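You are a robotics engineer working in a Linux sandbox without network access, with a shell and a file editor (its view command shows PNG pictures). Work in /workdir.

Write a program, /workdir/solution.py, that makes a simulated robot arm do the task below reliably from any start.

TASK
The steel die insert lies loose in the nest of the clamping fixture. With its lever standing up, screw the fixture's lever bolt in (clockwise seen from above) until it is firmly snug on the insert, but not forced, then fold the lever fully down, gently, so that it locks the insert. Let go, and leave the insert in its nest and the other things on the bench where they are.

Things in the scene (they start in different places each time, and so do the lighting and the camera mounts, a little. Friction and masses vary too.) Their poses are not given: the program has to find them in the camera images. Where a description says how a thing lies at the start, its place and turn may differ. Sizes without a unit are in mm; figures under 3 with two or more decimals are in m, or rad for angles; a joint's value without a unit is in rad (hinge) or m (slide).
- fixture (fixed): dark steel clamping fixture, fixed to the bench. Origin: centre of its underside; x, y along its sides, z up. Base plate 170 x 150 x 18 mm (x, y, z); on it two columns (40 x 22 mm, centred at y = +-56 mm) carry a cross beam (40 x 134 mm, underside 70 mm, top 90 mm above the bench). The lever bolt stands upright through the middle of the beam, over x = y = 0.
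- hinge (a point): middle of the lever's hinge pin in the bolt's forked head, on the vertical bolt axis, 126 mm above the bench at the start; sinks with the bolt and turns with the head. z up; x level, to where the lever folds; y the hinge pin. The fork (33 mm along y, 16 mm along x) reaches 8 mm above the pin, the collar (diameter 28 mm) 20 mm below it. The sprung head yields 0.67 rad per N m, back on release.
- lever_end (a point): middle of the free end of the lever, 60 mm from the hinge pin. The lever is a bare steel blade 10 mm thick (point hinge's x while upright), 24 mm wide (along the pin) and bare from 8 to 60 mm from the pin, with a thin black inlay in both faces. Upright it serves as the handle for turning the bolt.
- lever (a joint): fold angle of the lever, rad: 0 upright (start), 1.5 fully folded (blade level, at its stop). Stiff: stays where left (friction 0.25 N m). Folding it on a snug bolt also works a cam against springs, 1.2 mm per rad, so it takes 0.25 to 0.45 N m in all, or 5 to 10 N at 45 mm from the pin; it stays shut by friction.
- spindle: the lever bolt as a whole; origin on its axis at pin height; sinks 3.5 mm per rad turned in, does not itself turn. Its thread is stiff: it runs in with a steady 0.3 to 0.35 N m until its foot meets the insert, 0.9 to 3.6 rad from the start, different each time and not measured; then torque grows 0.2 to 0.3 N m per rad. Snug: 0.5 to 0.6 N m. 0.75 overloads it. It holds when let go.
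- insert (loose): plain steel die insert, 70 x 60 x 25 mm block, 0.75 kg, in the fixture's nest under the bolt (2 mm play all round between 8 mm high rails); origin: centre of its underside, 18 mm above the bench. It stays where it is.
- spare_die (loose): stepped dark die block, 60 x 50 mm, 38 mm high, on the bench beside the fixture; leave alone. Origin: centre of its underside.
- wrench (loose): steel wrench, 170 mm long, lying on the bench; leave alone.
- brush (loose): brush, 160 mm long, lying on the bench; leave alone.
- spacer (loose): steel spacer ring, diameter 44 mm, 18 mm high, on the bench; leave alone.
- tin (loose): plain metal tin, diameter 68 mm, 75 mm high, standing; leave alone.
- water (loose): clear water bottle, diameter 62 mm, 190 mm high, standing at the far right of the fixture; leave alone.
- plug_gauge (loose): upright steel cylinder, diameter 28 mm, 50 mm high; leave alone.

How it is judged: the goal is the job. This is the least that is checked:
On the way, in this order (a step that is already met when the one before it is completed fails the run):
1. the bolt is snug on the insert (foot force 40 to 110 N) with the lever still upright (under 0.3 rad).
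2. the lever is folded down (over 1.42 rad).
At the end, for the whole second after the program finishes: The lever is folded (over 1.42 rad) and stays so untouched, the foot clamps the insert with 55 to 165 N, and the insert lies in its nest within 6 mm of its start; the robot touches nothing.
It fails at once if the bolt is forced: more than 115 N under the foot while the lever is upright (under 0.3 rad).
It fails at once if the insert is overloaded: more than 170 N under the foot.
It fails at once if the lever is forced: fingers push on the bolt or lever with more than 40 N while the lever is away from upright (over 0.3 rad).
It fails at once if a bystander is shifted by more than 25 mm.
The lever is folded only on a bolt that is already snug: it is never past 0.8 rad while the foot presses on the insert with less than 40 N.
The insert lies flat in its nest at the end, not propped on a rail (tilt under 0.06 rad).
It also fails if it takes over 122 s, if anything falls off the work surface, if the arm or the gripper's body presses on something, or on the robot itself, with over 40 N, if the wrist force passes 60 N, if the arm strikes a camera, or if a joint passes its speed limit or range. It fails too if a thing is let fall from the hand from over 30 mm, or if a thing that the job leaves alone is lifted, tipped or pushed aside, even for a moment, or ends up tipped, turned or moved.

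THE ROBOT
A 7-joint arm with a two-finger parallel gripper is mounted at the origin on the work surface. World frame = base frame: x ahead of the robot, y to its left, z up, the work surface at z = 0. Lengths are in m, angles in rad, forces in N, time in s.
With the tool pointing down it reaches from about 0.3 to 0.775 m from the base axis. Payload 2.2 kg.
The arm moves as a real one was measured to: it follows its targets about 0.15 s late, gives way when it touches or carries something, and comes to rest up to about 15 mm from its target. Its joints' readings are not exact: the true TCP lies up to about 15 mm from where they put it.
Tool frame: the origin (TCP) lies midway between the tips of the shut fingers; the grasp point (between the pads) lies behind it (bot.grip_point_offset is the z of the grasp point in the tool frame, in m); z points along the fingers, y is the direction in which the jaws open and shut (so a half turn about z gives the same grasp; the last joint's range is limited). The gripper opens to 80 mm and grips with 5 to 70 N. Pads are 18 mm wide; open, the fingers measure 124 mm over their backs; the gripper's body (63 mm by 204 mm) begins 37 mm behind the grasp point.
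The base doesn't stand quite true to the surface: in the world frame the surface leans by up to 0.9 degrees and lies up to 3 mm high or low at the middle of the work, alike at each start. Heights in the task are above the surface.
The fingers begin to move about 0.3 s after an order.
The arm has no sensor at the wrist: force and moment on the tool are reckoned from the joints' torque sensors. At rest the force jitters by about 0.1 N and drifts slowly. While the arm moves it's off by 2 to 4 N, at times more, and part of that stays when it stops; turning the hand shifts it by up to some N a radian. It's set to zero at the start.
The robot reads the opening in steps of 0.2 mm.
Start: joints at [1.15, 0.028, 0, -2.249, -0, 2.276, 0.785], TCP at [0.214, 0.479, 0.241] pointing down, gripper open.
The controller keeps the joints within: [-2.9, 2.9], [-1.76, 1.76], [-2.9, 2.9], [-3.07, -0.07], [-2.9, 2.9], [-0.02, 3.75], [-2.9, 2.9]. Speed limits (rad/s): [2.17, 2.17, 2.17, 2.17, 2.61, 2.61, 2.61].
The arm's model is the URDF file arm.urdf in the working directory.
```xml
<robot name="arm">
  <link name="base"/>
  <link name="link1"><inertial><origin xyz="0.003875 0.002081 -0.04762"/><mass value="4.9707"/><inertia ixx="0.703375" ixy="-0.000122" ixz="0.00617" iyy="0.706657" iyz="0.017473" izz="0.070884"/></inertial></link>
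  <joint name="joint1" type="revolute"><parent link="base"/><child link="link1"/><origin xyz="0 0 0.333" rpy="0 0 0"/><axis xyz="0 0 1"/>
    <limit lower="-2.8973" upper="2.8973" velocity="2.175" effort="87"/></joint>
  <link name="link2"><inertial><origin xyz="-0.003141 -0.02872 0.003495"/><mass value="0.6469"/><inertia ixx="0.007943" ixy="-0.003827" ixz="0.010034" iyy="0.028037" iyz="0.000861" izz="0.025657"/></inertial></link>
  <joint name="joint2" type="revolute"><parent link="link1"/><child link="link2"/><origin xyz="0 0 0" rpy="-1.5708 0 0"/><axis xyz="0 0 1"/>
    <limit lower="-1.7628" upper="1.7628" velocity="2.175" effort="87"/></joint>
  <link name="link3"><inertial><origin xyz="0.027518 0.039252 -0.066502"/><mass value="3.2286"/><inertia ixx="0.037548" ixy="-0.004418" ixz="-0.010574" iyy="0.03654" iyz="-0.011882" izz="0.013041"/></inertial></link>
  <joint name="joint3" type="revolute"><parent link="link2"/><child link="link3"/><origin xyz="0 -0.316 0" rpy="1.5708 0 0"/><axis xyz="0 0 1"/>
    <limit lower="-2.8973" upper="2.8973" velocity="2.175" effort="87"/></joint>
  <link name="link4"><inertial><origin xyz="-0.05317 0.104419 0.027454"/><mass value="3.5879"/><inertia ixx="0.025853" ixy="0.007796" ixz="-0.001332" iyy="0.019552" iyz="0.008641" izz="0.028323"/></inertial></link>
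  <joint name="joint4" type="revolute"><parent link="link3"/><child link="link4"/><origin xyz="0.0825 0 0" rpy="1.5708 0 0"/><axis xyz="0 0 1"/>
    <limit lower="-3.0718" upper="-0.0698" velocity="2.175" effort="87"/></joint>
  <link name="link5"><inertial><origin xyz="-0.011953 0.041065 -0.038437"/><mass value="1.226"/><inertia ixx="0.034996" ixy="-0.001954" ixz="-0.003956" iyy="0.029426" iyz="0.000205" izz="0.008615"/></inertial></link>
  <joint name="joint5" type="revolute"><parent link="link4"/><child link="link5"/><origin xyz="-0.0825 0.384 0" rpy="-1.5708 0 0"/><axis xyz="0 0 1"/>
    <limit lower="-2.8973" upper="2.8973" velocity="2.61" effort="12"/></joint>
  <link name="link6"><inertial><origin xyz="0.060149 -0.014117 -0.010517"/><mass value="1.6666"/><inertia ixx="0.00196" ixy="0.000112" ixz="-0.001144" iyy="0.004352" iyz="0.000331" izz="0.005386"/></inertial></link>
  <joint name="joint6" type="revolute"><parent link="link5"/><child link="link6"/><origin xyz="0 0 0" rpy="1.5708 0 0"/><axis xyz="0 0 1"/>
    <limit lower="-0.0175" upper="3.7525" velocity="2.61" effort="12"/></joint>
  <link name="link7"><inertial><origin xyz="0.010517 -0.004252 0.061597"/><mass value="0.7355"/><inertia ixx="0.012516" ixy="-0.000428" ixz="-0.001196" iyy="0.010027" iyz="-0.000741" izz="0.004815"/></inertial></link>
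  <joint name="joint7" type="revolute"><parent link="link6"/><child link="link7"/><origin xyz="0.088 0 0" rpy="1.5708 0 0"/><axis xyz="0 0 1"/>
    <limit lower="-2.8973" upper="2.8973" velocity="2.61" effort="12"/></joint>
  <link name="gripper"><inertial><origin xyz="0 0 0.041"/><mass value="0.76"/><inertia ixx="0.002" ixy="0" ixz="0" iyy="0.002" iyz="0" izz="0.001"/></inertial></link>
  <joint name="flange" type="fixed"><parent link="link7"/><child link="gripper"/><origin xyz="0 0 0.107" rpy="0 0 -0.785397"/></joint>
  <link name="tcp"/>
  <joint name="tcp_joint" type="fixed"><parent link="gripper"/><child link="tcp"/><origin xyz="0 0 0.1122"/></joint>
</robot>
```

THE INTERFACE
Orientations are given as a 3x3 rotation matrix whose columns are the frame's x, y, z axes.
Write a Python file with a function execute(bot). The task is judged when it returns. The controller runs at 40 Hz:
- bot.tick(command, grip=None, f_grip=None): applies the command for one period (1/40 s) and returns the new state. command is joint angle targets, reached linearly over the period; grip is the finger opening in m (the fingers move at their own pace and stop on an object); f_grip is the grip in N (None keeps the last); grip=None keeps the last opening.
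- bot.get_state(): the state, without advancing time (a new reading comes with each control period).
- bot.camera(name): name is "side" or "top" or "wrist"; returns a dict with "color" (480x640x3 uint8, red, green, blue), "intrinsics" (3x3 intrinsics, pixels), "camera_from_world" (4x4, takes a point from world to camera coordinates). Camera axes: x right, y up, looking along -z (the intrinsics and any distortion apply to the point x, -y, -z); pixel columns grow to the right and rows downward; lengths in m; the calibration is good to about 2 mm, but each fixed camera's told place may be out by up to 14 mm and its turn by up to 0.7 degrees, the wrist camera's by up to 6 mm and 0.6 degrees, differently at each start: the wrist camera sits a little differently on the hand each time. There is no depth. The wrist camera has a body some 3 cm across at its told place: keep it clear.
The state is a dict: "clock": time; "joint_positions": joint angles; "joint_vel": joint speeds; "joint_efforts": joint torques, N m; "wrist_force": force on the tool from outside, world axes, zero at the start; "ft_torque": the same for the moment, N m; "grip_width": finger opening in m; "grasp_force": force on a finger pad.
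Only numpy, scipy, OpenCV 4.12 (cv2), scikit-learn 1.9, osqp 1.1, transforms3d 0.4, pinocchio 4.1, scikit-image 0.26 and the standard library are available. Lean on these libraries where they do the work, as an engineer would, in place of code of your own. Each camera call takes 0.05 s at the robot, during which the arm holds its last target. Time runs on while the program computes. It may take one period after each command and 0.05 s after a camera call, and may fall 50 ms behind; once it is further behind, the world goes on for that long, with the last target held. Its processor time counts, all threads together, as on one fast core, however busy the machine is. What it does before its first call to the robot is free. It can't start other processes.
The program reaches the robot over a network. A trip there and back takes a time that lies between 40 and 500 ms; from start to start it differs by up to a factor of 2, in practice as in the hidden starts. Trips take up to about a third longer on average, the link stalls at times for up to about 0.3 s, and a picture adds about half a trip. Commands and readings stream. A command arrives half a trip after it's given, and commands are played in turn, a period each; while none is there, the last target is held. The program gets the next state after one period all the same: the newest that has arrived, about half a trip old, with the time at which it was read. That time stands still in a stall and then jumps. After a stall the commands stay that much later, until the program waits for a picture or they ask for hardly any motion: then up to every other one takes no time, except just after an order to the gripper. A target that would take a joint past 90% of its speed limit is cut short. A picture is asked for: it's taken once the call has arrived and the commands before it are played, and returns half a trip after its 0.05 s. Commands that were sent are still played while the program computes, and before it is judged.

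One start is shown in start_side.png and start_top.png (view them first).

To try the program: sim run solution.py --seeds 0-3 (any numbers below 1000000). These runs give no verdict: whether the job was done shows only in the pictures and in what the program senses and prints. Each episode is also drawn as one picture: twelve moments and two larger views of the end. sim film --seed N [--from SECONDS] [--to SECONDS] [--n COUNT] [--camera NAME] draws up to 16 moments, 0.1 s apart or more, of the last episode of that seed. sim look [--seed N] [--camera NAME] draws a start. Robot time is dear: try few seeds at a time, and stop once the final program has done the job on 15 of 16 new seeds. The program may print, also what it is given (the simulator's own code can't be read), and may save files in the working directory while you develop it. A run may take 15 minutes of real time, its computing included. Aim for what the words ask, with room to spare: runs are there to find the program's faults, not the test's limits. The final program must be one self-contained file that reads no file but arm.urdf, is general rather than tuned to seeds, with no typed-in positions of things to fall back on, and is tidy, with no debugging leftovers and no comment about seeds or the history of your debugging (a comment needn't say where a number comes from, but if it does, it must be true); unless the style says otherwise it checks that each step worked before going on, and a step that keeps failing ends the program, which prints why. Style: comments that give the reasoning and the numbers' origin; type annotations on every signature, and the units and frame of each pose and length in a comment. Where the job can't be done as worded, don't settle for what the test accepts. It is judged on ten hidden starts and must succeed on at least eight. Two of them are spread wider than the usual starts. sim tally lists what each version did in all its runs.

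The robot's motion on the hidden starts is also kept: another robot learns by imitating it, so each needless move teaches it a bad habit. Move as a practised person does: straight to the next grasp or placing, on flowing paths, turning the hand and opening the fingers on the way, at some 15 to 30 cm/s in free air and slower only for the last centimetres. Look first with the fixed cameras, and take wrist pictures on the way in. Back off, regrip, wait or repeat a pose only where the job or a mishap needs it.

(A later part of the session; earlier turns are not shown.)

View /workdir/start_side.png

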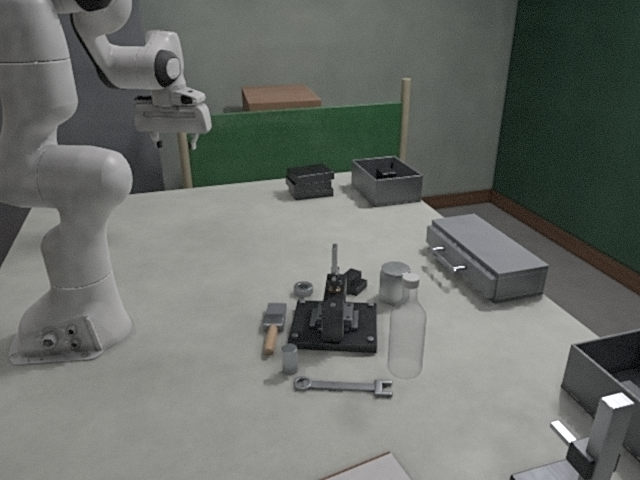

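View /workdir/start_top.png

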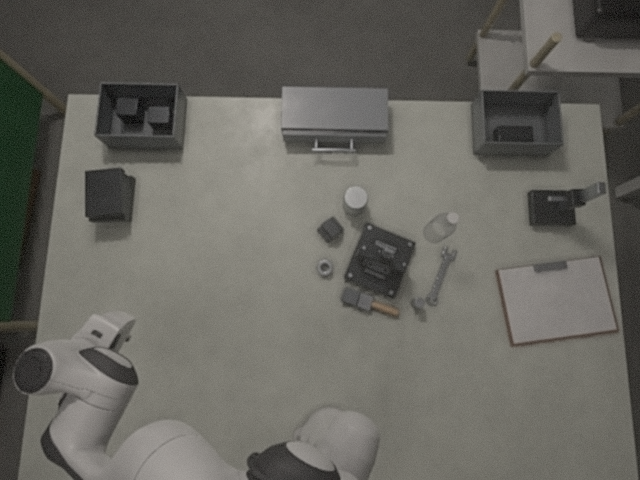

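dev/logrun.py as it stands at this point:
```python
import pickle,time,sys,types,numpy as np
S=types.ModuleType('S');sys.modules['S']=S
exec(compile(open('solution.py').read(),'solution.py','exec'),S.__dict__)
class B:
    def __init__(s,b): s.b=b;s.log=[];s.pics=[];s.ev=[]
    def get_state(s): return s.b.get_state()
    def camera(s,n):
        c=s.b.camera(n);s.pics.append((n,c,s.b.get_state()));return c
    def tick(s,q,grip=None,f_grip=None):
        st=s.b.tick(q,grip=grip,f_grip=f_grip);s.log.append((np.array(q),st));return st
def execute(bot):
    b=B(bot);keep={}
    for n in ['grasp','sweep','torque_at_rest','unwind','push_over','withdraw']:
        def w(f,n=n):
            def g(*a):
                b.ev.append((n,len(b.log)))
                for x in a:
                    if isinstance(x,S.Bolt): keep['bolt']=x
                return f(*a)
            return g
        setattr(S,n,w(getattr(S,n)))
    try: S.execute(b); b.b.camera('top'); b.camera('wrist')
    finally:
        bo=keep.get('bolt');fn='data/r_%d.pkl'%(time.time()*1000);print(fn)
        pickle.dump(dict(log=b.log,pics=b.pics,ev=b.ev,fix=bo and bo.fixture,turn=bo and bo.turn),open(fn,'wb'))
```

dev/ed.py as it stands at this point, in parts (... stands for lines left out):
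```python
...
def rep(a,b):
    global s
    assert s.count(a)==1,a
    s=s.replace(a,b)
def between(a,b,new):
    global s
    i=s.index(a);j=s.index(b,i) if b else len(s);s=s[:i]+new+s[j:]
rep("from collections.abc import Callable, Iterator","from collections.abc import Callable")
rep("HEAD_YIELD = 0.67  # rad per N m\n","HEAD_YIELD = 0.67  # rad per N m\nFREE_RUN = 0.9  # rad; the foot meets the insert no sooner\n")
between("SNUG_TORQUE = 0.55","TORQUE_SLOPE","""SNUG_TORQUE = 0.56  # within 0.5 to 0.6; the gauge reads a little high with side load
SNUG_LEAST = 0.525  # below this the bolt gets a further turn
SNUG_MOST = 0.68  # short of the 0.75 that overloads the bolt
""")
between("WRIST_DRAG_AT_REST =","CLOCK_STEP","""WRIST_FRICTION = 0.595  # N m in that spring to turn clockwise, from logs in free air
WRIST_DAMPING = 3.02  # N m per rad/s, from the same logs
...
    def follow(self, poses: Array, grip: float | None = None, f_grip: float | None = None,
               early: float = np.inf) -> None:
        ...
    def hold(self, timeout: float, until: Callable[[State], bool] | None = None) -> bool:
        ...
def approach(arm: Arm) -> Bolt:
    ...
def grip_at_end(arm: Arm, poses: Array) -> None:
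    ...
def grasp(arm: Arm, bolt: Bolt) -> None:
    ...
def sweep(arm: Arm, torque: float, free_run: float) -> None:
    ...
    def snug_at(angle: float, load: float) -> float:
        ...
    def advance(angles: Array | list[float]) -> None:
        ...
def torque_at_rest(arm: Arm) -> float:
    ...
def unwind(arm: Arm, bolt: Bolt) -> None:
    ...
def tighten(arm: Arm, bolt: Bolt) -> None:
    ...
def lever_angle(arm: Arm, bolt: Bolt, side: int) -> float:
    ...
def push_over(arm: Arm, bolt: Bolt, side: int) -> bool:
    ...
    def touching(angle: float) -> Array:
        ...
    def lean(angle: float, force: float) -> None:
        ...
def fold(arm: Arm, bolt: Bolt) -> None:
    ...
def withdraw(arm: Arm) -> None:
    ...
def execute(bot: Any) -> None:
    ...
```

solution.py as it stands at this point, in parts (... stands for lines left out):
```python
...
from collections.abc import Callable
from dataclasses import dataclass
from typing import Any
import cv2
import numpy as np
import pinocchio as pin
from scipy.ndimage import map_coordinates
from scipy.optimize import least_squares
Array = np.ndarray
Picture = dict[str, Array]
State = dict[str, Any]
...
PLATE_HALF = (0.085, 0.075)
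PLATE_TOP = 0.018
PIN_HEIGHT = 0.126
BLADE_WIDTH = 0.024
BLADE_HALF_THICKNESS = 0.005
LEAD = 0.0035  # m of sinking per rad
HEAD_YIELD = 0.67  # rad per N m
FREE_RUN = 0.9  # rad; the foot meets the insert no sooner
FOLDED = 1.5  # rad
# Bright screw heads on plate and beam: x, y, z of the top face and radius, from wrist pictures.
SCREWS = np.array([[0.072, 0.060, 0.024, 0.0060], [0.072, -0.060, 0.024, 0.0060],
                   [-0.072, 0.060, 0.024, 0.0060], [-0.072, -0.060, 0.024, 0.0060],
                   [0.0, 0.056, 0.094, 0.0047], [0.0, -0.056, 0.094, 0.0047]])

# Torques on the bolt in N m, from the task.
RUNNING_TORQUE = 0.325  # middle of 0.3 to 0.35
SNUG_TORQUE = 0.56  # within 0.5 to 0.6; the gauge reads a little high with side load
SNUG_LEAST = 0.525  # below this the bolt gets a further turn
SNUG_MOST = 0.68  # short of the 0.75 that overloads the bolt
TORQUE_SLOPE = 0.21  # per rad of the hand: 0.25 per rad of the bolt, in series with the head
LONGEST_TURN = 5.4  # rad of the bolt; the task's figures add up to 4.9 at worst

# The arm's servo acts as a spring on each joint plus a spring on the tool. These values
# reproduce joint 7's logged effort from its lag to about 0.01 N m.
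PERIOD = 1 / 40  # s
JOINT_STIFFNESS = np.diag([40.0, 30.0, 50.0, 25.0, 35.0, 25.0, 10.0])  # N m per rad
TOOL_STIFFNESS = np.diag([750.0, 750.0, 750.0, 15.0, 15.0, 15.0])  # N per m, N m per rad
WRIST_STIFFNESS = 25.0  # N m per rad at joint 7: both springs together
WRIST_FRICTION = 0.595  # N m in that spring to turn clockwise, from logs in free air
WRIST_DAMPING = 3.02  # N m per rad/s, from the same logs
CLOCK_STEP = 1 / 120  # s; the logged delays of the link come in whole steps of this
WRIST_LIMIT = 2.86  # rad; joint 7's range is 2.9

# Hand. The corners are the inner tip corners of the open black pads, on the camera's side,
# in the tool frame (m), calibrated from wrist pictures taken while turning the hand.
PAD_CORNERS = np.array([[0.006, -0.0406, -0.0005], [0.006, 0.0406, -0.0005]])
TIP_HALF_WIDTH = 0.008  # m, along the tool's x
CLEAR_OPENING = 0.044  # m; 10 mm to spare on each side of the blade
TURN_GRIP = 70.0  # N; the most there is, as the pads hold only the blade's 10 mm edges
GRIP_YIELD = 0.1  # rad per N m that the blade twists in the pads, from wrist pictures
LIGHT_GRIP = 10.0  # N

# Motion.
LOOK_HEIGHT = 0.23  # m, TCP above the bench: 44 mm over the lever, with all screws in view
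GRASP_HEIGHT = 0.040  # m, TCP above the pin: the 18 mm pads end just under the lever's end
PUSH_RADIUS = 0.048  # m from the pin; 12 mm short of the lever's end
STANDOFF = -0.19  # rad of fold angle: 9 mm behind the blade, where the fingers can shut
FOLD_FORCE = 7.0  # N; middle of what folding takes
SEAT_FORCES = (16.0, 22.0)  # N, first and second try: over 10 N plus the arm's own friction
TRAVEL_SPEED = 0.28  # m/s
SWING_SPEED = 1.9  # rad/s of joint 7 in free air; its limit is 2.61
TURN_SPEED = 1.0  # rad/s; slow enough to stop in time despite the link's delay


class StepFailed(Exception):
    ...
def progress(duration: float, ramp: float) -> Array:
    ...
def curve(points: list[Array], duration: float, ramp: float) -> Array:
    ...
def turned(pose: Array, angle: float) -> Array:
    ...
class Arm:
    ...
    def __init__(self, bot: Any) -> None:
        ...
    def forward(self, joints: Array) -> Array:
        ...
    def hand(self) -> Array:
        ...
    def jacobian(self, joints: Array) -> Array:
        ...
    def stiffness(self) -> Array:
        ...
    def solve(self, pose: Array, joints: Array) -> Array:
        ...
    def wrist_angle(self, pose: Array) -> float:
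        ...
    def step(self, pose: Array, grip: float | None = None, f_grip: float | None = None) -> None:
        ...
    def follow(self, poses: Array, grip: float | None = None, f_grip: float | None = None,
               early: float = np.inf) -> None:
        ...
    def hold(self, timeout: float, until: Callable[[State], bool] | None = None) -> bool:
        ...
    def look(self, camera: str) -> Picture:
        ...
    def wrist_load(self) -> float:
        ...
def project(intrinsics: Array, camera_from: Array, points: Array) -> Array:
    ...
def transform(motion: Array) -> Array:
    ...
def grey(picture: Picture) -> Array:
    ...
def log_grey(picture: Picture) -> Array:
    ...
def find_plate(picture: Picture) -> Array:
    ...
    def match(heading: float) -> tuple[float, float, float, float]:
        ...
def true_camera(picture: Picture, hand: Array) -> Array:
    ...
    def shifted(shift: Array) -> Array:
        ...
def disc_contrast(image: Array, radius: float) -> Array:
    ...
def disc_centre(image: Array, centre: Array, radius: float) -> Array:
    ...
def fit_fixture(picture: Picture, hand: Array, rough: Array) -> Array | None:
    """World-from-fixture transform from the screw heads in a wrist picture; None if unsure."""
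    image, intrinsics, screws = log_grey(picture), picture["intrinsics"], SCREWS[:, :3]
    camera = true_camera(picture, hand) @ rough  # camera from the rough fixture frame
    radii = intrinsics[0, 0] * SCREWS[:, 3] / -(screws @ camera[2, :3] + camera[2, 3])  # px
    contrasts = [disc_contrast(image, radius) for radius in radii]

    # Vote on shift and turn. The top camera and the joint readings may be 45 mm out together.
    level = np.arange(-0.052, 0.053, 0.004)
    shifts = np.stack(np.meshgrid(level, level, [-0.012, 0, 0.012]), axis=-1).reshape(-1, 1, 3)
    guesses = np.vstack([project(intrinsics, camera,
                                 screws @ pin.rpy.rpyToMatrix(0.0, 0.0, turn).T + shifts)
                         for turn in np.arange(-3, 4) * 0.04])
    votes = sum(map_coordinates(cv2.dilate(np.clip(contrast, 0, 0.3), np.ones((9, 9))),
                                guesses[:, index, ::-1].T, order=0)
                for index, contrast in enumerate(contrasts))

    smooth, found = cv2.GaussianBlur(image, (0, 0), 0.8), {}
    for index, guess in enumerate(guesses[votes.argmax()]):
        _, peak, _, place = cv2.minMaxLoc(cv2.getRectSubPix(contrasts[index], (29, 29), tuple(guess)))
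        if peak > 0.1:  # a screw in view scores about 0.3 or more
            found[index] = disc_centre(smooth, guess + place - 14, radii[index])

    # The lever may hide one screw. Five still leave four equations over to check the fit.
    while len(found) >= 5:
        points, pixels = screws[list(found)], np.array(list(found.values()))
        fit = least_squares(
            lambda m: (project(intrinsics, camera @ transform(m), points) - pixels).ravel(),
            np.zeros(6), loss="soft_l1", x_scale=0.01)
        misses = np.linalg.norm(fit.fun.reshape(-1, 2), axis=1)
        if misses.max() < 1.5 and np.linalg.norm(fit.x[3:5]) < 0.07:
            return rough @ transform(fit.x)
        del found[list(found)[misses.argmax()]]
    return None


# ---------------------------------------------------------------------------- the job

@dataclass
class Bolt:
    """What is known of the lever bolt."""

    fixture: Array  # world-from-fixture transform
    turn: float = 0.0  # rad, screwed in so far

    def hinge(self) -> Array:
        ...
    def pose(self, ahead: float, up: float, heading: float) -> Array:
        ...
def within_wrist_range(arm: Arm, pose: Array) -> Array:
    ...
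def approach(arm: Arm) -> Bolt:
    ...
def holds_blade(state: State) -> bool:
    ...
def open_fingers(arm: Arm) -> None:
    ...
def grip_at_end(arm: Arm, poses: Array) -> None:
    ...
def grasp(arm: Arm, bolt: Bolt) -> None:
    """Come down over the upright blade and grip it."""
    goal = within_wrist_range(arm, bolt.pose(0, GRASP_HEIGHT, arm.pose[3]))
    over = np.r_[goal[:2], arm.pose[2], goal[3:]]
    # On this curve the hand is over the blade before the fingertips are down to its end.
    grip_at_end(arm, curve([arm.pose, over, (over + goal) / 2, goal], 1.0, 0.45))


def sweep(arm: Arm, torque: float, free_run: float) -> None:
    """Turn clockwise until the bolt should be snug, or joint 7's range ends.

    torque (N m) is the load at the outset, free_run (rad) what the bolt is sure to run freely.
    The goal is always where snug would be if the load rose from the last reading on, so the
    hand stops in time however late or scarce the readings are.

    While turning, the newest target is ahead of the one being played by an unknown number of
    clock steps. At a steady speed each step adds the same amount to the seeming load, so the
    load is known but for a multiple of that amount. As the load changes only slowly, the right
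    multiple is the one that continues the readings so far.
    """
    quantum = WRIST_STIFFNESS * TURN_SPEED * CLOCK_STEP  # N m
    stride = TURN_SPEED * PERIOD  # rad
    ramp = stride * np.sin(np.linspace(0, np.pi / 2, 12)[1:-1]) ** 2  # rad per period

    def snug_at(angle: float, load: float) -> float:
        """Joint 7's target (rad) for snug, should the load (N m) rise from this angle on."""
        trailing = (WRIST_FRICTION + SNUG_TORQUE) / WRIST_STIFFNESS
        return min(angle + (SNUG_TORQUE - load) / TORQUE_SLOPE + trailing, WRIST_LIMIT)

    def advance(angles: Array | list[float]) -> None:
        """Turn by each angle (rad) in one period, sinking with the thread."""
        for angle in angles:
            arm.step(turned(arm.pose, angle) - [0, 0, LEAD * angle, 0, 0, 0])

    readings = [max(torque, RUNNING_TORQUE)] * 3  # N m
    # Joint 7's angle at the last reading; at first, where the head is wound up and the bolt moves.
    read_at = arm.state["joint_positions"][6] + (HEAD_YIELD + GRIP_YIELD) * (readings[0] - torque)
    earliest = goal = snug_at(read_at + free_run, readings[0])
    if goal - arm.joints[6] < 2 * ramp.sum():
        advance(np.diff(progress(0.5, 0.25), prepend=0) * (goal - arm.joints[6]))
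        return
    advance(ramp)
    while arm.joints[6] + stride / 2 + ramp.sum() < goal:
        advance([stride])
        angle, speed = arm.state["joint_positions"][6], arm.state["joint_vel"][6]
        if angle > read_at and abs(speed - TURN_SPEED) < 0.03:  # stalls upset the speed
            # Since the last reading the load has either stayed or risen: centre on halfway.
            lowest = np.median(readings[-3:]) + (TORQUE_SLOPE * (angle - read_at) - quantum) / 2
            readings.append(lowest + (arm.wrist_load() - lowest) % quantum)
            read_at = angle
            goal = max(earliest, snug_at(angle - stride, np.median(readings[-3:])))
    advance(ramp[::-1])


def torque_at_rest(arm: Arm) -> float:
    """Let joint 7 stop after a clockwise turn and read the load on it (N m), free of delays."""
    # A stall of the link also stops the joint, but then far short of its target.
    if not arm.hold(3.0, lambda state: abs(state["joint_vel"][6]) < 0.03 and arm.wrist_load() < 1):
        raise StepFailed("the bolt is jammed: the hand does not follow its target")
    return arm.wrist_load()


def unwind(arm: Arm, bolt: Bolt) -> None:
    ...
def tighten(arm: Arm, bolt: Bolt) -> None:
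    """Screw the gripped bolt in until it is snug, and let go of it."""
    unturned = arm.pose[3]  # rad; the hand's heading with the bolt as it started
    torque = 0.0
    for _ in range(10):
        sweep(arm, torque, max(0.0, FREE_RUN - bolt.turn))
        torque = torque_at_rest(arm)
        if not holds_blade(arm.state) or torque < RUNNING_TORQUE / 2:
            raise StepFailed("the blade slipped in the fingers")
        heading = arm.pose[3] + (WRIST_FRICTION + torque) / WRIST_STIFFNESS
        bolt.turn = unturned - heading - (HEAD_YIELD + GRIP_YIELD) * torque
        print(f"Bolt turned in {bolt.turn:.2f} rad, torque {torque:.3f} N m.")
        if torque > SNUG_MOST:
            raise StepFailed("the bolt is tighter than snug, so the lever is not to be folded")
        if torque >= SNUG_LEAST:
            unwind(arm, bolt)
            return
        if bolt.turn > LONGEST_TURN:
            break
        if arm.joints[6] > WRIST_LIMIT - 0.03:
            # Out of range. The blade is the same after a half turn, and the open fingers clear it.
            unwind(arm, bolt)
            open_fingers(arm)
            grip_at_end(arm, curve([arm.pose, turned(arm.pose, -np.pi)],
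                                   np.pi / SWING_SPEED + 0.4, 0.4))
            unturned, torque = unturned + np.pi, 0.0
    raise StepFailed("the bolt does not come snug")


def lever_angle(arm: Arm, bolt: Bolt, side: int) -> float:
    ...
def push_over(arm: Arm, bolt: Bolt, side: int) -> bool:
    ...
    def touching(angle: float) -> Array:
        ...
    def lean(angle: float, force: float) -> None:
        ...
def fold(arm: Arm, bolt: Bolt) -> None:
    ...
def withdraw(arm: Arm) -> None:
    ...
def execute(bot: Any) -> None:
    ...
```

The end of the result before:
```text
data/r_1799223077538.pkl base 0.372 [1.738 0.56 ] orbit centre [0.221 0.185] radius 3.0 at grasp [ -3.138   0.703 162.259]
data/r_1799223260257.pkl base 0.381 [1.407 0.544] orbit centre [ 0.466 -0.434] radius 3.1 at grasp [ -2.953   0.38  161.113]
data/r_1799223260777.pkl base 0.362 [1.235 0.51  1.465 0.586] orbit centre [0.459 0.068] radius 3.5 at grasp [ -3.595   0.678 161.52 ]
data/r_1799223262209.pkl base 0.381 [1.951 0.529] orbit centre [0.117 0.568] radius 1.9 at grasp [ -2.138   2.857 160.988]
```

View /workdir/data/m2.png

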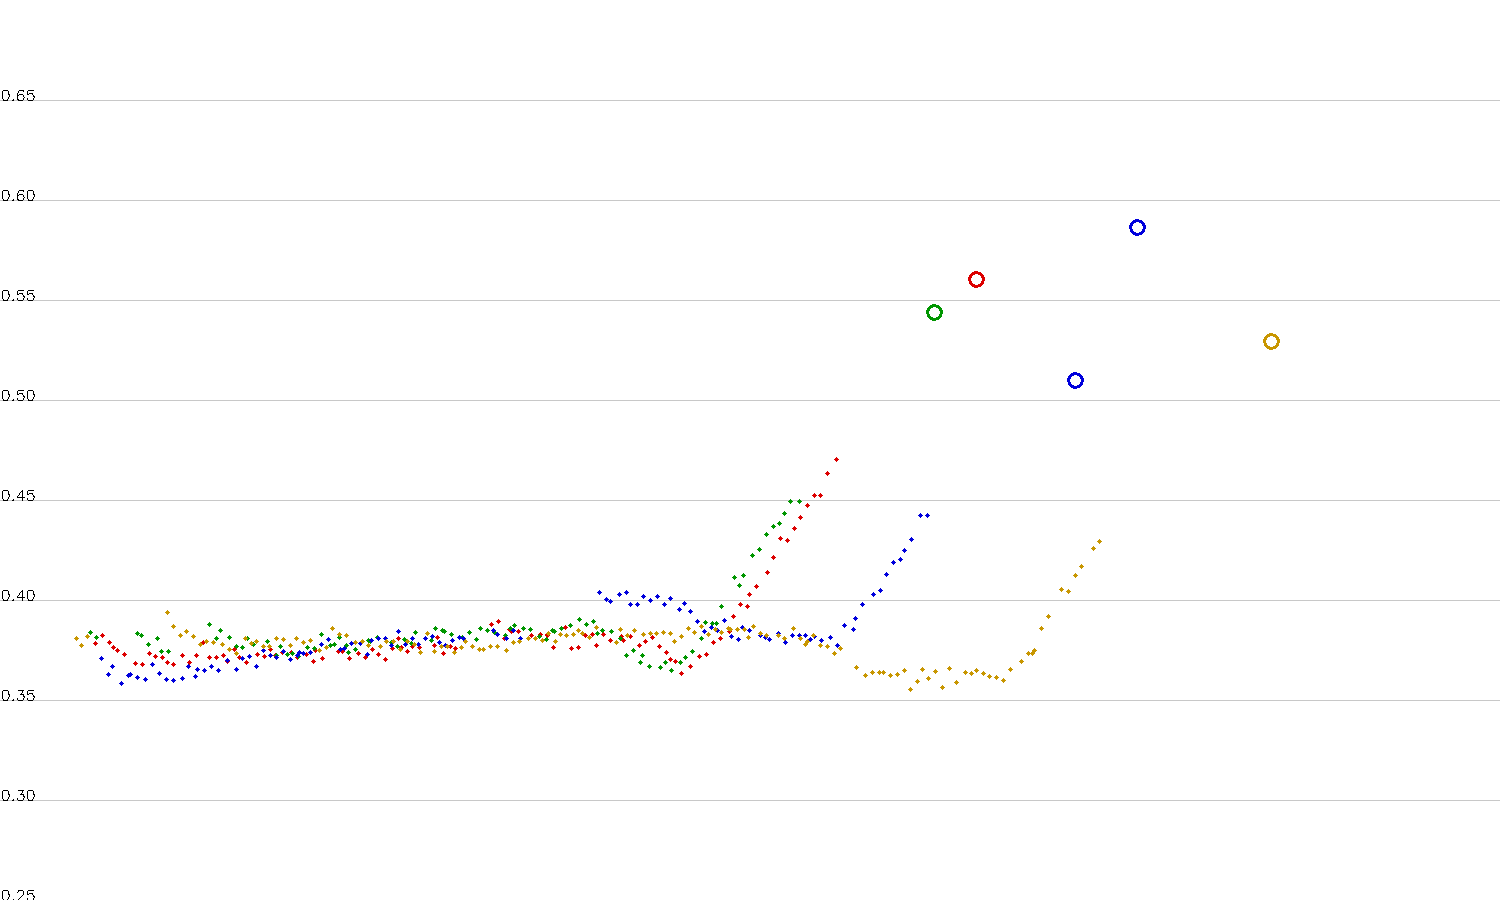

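```bash
cd /workdir; cat > dev/ed2.py <<'E'
exec(open('dev/ed.py').read().split('rep("from coll')[0])
between("SNUG_TORQUE = 0.56","TORQUE_SLOPE","""SNUG_TORQUE = 0.56  # within 0.5 to 0.6
SNUG_LEAST = 0.52  # below this the bolt gets a further turn
SNUG_MOST = 0.68  # short of the 0.75 that overloads the bolt
""")
rep("TORQUE_SLOPE = 0.21  # per rad of the hand: 0.25 per rad of the bolt, in series with the head","TORQUE_SLOPE = 0.21  # per rad of the hand: 0.25 per rad of the bolt, in series with the head")
rep("CLOCK_STEP =","TURNING_DRAG = 0.02  # N m by which logged loads are higher when turning than once stopped\nCLOCK_STEP =")
rep("PUSH_RADIUS =","SHORTFALL = 0.003  # m towards its base that the arm stops short, in logs of coming down\nPUSH_RADIUS =")
rep("FOLD_FORCE = 7.0  # N; middle of what folding takes","FOLD_FORCE = 8.0  # N; folding takes 5 to 10")
rep("(16.0, 22.0)","(18.0, 24.0)")
rep("""    turn: float = 0.0  # rad, screwed in so far
""","""    turn: float = 0.0  # rad, screwed in so far
    excess: float = 0.05  # N m that joint 7 feels beyond the bolt's torque; measured as it runs in
""")
rep("""    over = np.r_[goal[:2]""","""    goal[:2] += SHORTFALL * goal[:2] / np.linalg.norm(goal[:2])
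    over = np.r_[goal[:2]""")
rep("def sweep(arm: Arm, torque: float, free_run: float)","def sweep(arm: Arm, bolt: Bolt, torque: float)")
rep('''    torque (N m) is the load at the outset, free_run (rad) what the bolt is sure to run freely.
    The goal is always where snug would be if the load rose from the last reading on, so the
    hand stops in time however late or scarce the readings are.
''','''    torque (N m) is the bolt's at the outset. The goal is always where snug would be if the
    torque rose from the last reading on, so the hand stops in time however late or scarce the
    readings are. The stretch that is sure to run freely zeroes the gauge, so that what counts is
    the rise over the running torque, which is what presses the foot down.
''')
rep('''        """Joint 7's target (rad) for snug, should the load (N m) rise from this angle on."""
        trailing = (WRIST_FRICTION + SNUG_TORQUE) / WRIST_STIFFNESS
        return min(angle + (SNUG_TORQUE - load) / TORQUE_SLOPE + trailing, WRIST_LIMIT)
''','''        """Joint 7's target (rad) for snug, should its load (N m) rise from this angle on."""
        snug = SNUG_TORQUE + bolt.excess
        trailing = (WRIST_FRICTION + snug) / WRIST_STIFFNESS
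        return min(angle + (snug - load) / TORQUE_SLOPE + trailing, WRIST_LIMIT)
''')
between("    readings = [max(torque","    if goal - arm.joints","""    readings = [max(torque, RUNNING_TORQUE) + bolt.excess] * 3  # N m
    # Joint 7's angle at the last reading; at first, where the head is wound up and the bolt moves.
    read_at = (arm.state["joint_positions"][6]
               + (HEAD_YIELD + GRIP_YIELD) * max(0.0, RUNNING_TORQUE - torque))
    free_until = read_at + max(0.0, FREE_RUN - bolt.turn)
    goal = snug_at(free_until, readings[0])
""")
rep("""            goal = max(earliest, snug_at(angle - stride, np.median(readings[-3:])))
""","""            if angle < free_until:
                bolt.excess = np.median(readings) - RUNNING_TORQUE
            else:
                goal = snug_at(angle - stride, np.median(readings[-3:]))
""")
rep("def torque_at_rest(arm: Arm)","def torque_at_rest(arm: Arm, bolt: Bolt)")
rep("read the load on it (N m), free of delays","read the bolt's torque (N m), free of delays")
rep("    return arm.wrist_load()\n","    return arm.wrist_load() + TURNING_DRAG - bolt.excess\n")
rep("""        sweep(arm, torque, max(0.0, FREE_RUN - bolt.turn))
        torque = torque_at_rest(arm)""","""        sweep(arm, bolt, torque)
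        torque = torque_at_rest(arm, bolt)""")
open('solution.py','w').write(s)
E
python dev/ed2.py; for s in 44 41 23 25; do sim run dev/logrun.py --seeds $s; done; python dev/a3.py 4; python dev/a4.py 4; python dev/a6.py 4
```

View /workdir/data/m2.png

View /workdir/data/a0.png

View /workdir/data/m.png

```text
seed 44: ran (17.94 s, 0.2 s of it while the program computed)
  peaks (forces smoothed over 0.04 s; joint_speed as a share of its limit): {'wrist_N': 17.83, 'joint_speed': 0.45}
  printed:
    Bolt turned in 1.91 rad, torque 0.541 N m.
    Lever folded to 1.51 rad.
    data/r_1799223340036.pkl
seed 44 drawn, picture: /workdir/pics/film_10_44.png
1 run
seed 41: ran (17.94 s, 0.16 s of it while the program computed)
  peaks (forces smoothed over 0.04 s; joint_speed as a share of its limit): {'wrist_N': 16.43, 'joint_speed': 0.66}
  printed:
    Bolt turned in 3.68 rad, torque 0.546 N m.
    Lever folded to 1.52 rad.
    data/r_1799223357824.pkl
seed 41 drawn, picture: /workdir/pics/film_11_41.png
1 run
seed 23: ran (18.12 s, 0.19 s of it while the program computed)
  peaks (forces smoothed over 0.04 s; joint_speed as a share of its limit): {'wrist_N': 17.4, 'joint_speed': 0.52}
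  printed:
    Bolt turned in 4.03 rad, torque 0.523 N m.
    Lever folded to 1.52 rad.
    data/r_1799223375680.pkl
seed 23 drawn, picture: /workdir/pics/film_12_23.png
1 run
seed 25: ran (19.37 s, 0.2 s of it while the program computed)
  peaks (forces smoothed over 0.04 s; joint_speed as a share of its limit): {'wrist_N': 17.64, 'joint_speed': 0.49}
  printed:
    Bolt turned in 4.00 rad, torque 0.588 N m.
    Lever folded to 1.50 rad.
    data/r_1799223394035.pkl
seed 25 drawn, picture: /workdir/pics/film_13_25.png
1 run
data/r_1799223340036.pkl [('grasp', np.float64(4.49)), ('sweep', np.float64(6.22)), ('torque_at_rest', np.float64(8.87)), ('unwind', np.float64(9.57)), ('push_over', np.float64(10.19)), ('withdraw', np.float64(14.6))]
data/r_1799223357824.pkl [('grasp', np.float64(3.53)), ('sweep', np.float64(5.16)), ('torque_at_rest', np.float64(9.52)), ('unwind', np.float64(10.22)), ('push_over', np.float64(10.83)), ('withdraw', np.float64(15.07))]
data/r_1799223375680.pkl [('grasp', np.float64(3.36)), ('sweep', np.float64(4.95)), ('torque_at_rest', np.float64(9.68)), ('unwind', np.float64(10.42)), ('push_over', np.float64(11.02)), ('withdraw', np.float64(15.22))]
data/r_1799223394035.pkl [('grasp', np.float64(4.38)), ('sweep', np.float64(6.05)), ('torque_at_rest', np.float64(10.82)), ('unwind', np.float64(11.55)), ('push_over', np.float64(12.13)), ('withdraw', np.float64(16.38))]
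data/r_1799223340036.pkl turn 1.913 seen-est -0.012
data/r_1799223357824.pkl turn 3.684 seen-est -0.064
data/r_1799223375680.pkl no fit
data/r_1799223394035.pkl no fit
data/r_1799223340036.pkl base 0.363 [2.361 0.559] orbit centre [1.364 0.136] radius 1.0 at grasp [  2.088  -0.033 161.529]
data/r_1799223357824.pkl base 0.365 [1.789 0.566] orbit centre [-0.532  0.659] radius 1.2 at grasp [ -2.941   1.418 161.295]
data/r_1799223375680.pkl base 0.37 [2.803 0.548] orbit centre [ 0.446 -0.36 ] radius 0.9 at grasp [ -0.866  -0.288 160.847]
data/r_1799223394035.pkl base 0.37 [2.272 0.613] orbit centre [ 0.246 -0.925] radius 1.8 at grasp [ -2.936   0.178 161.671]
```

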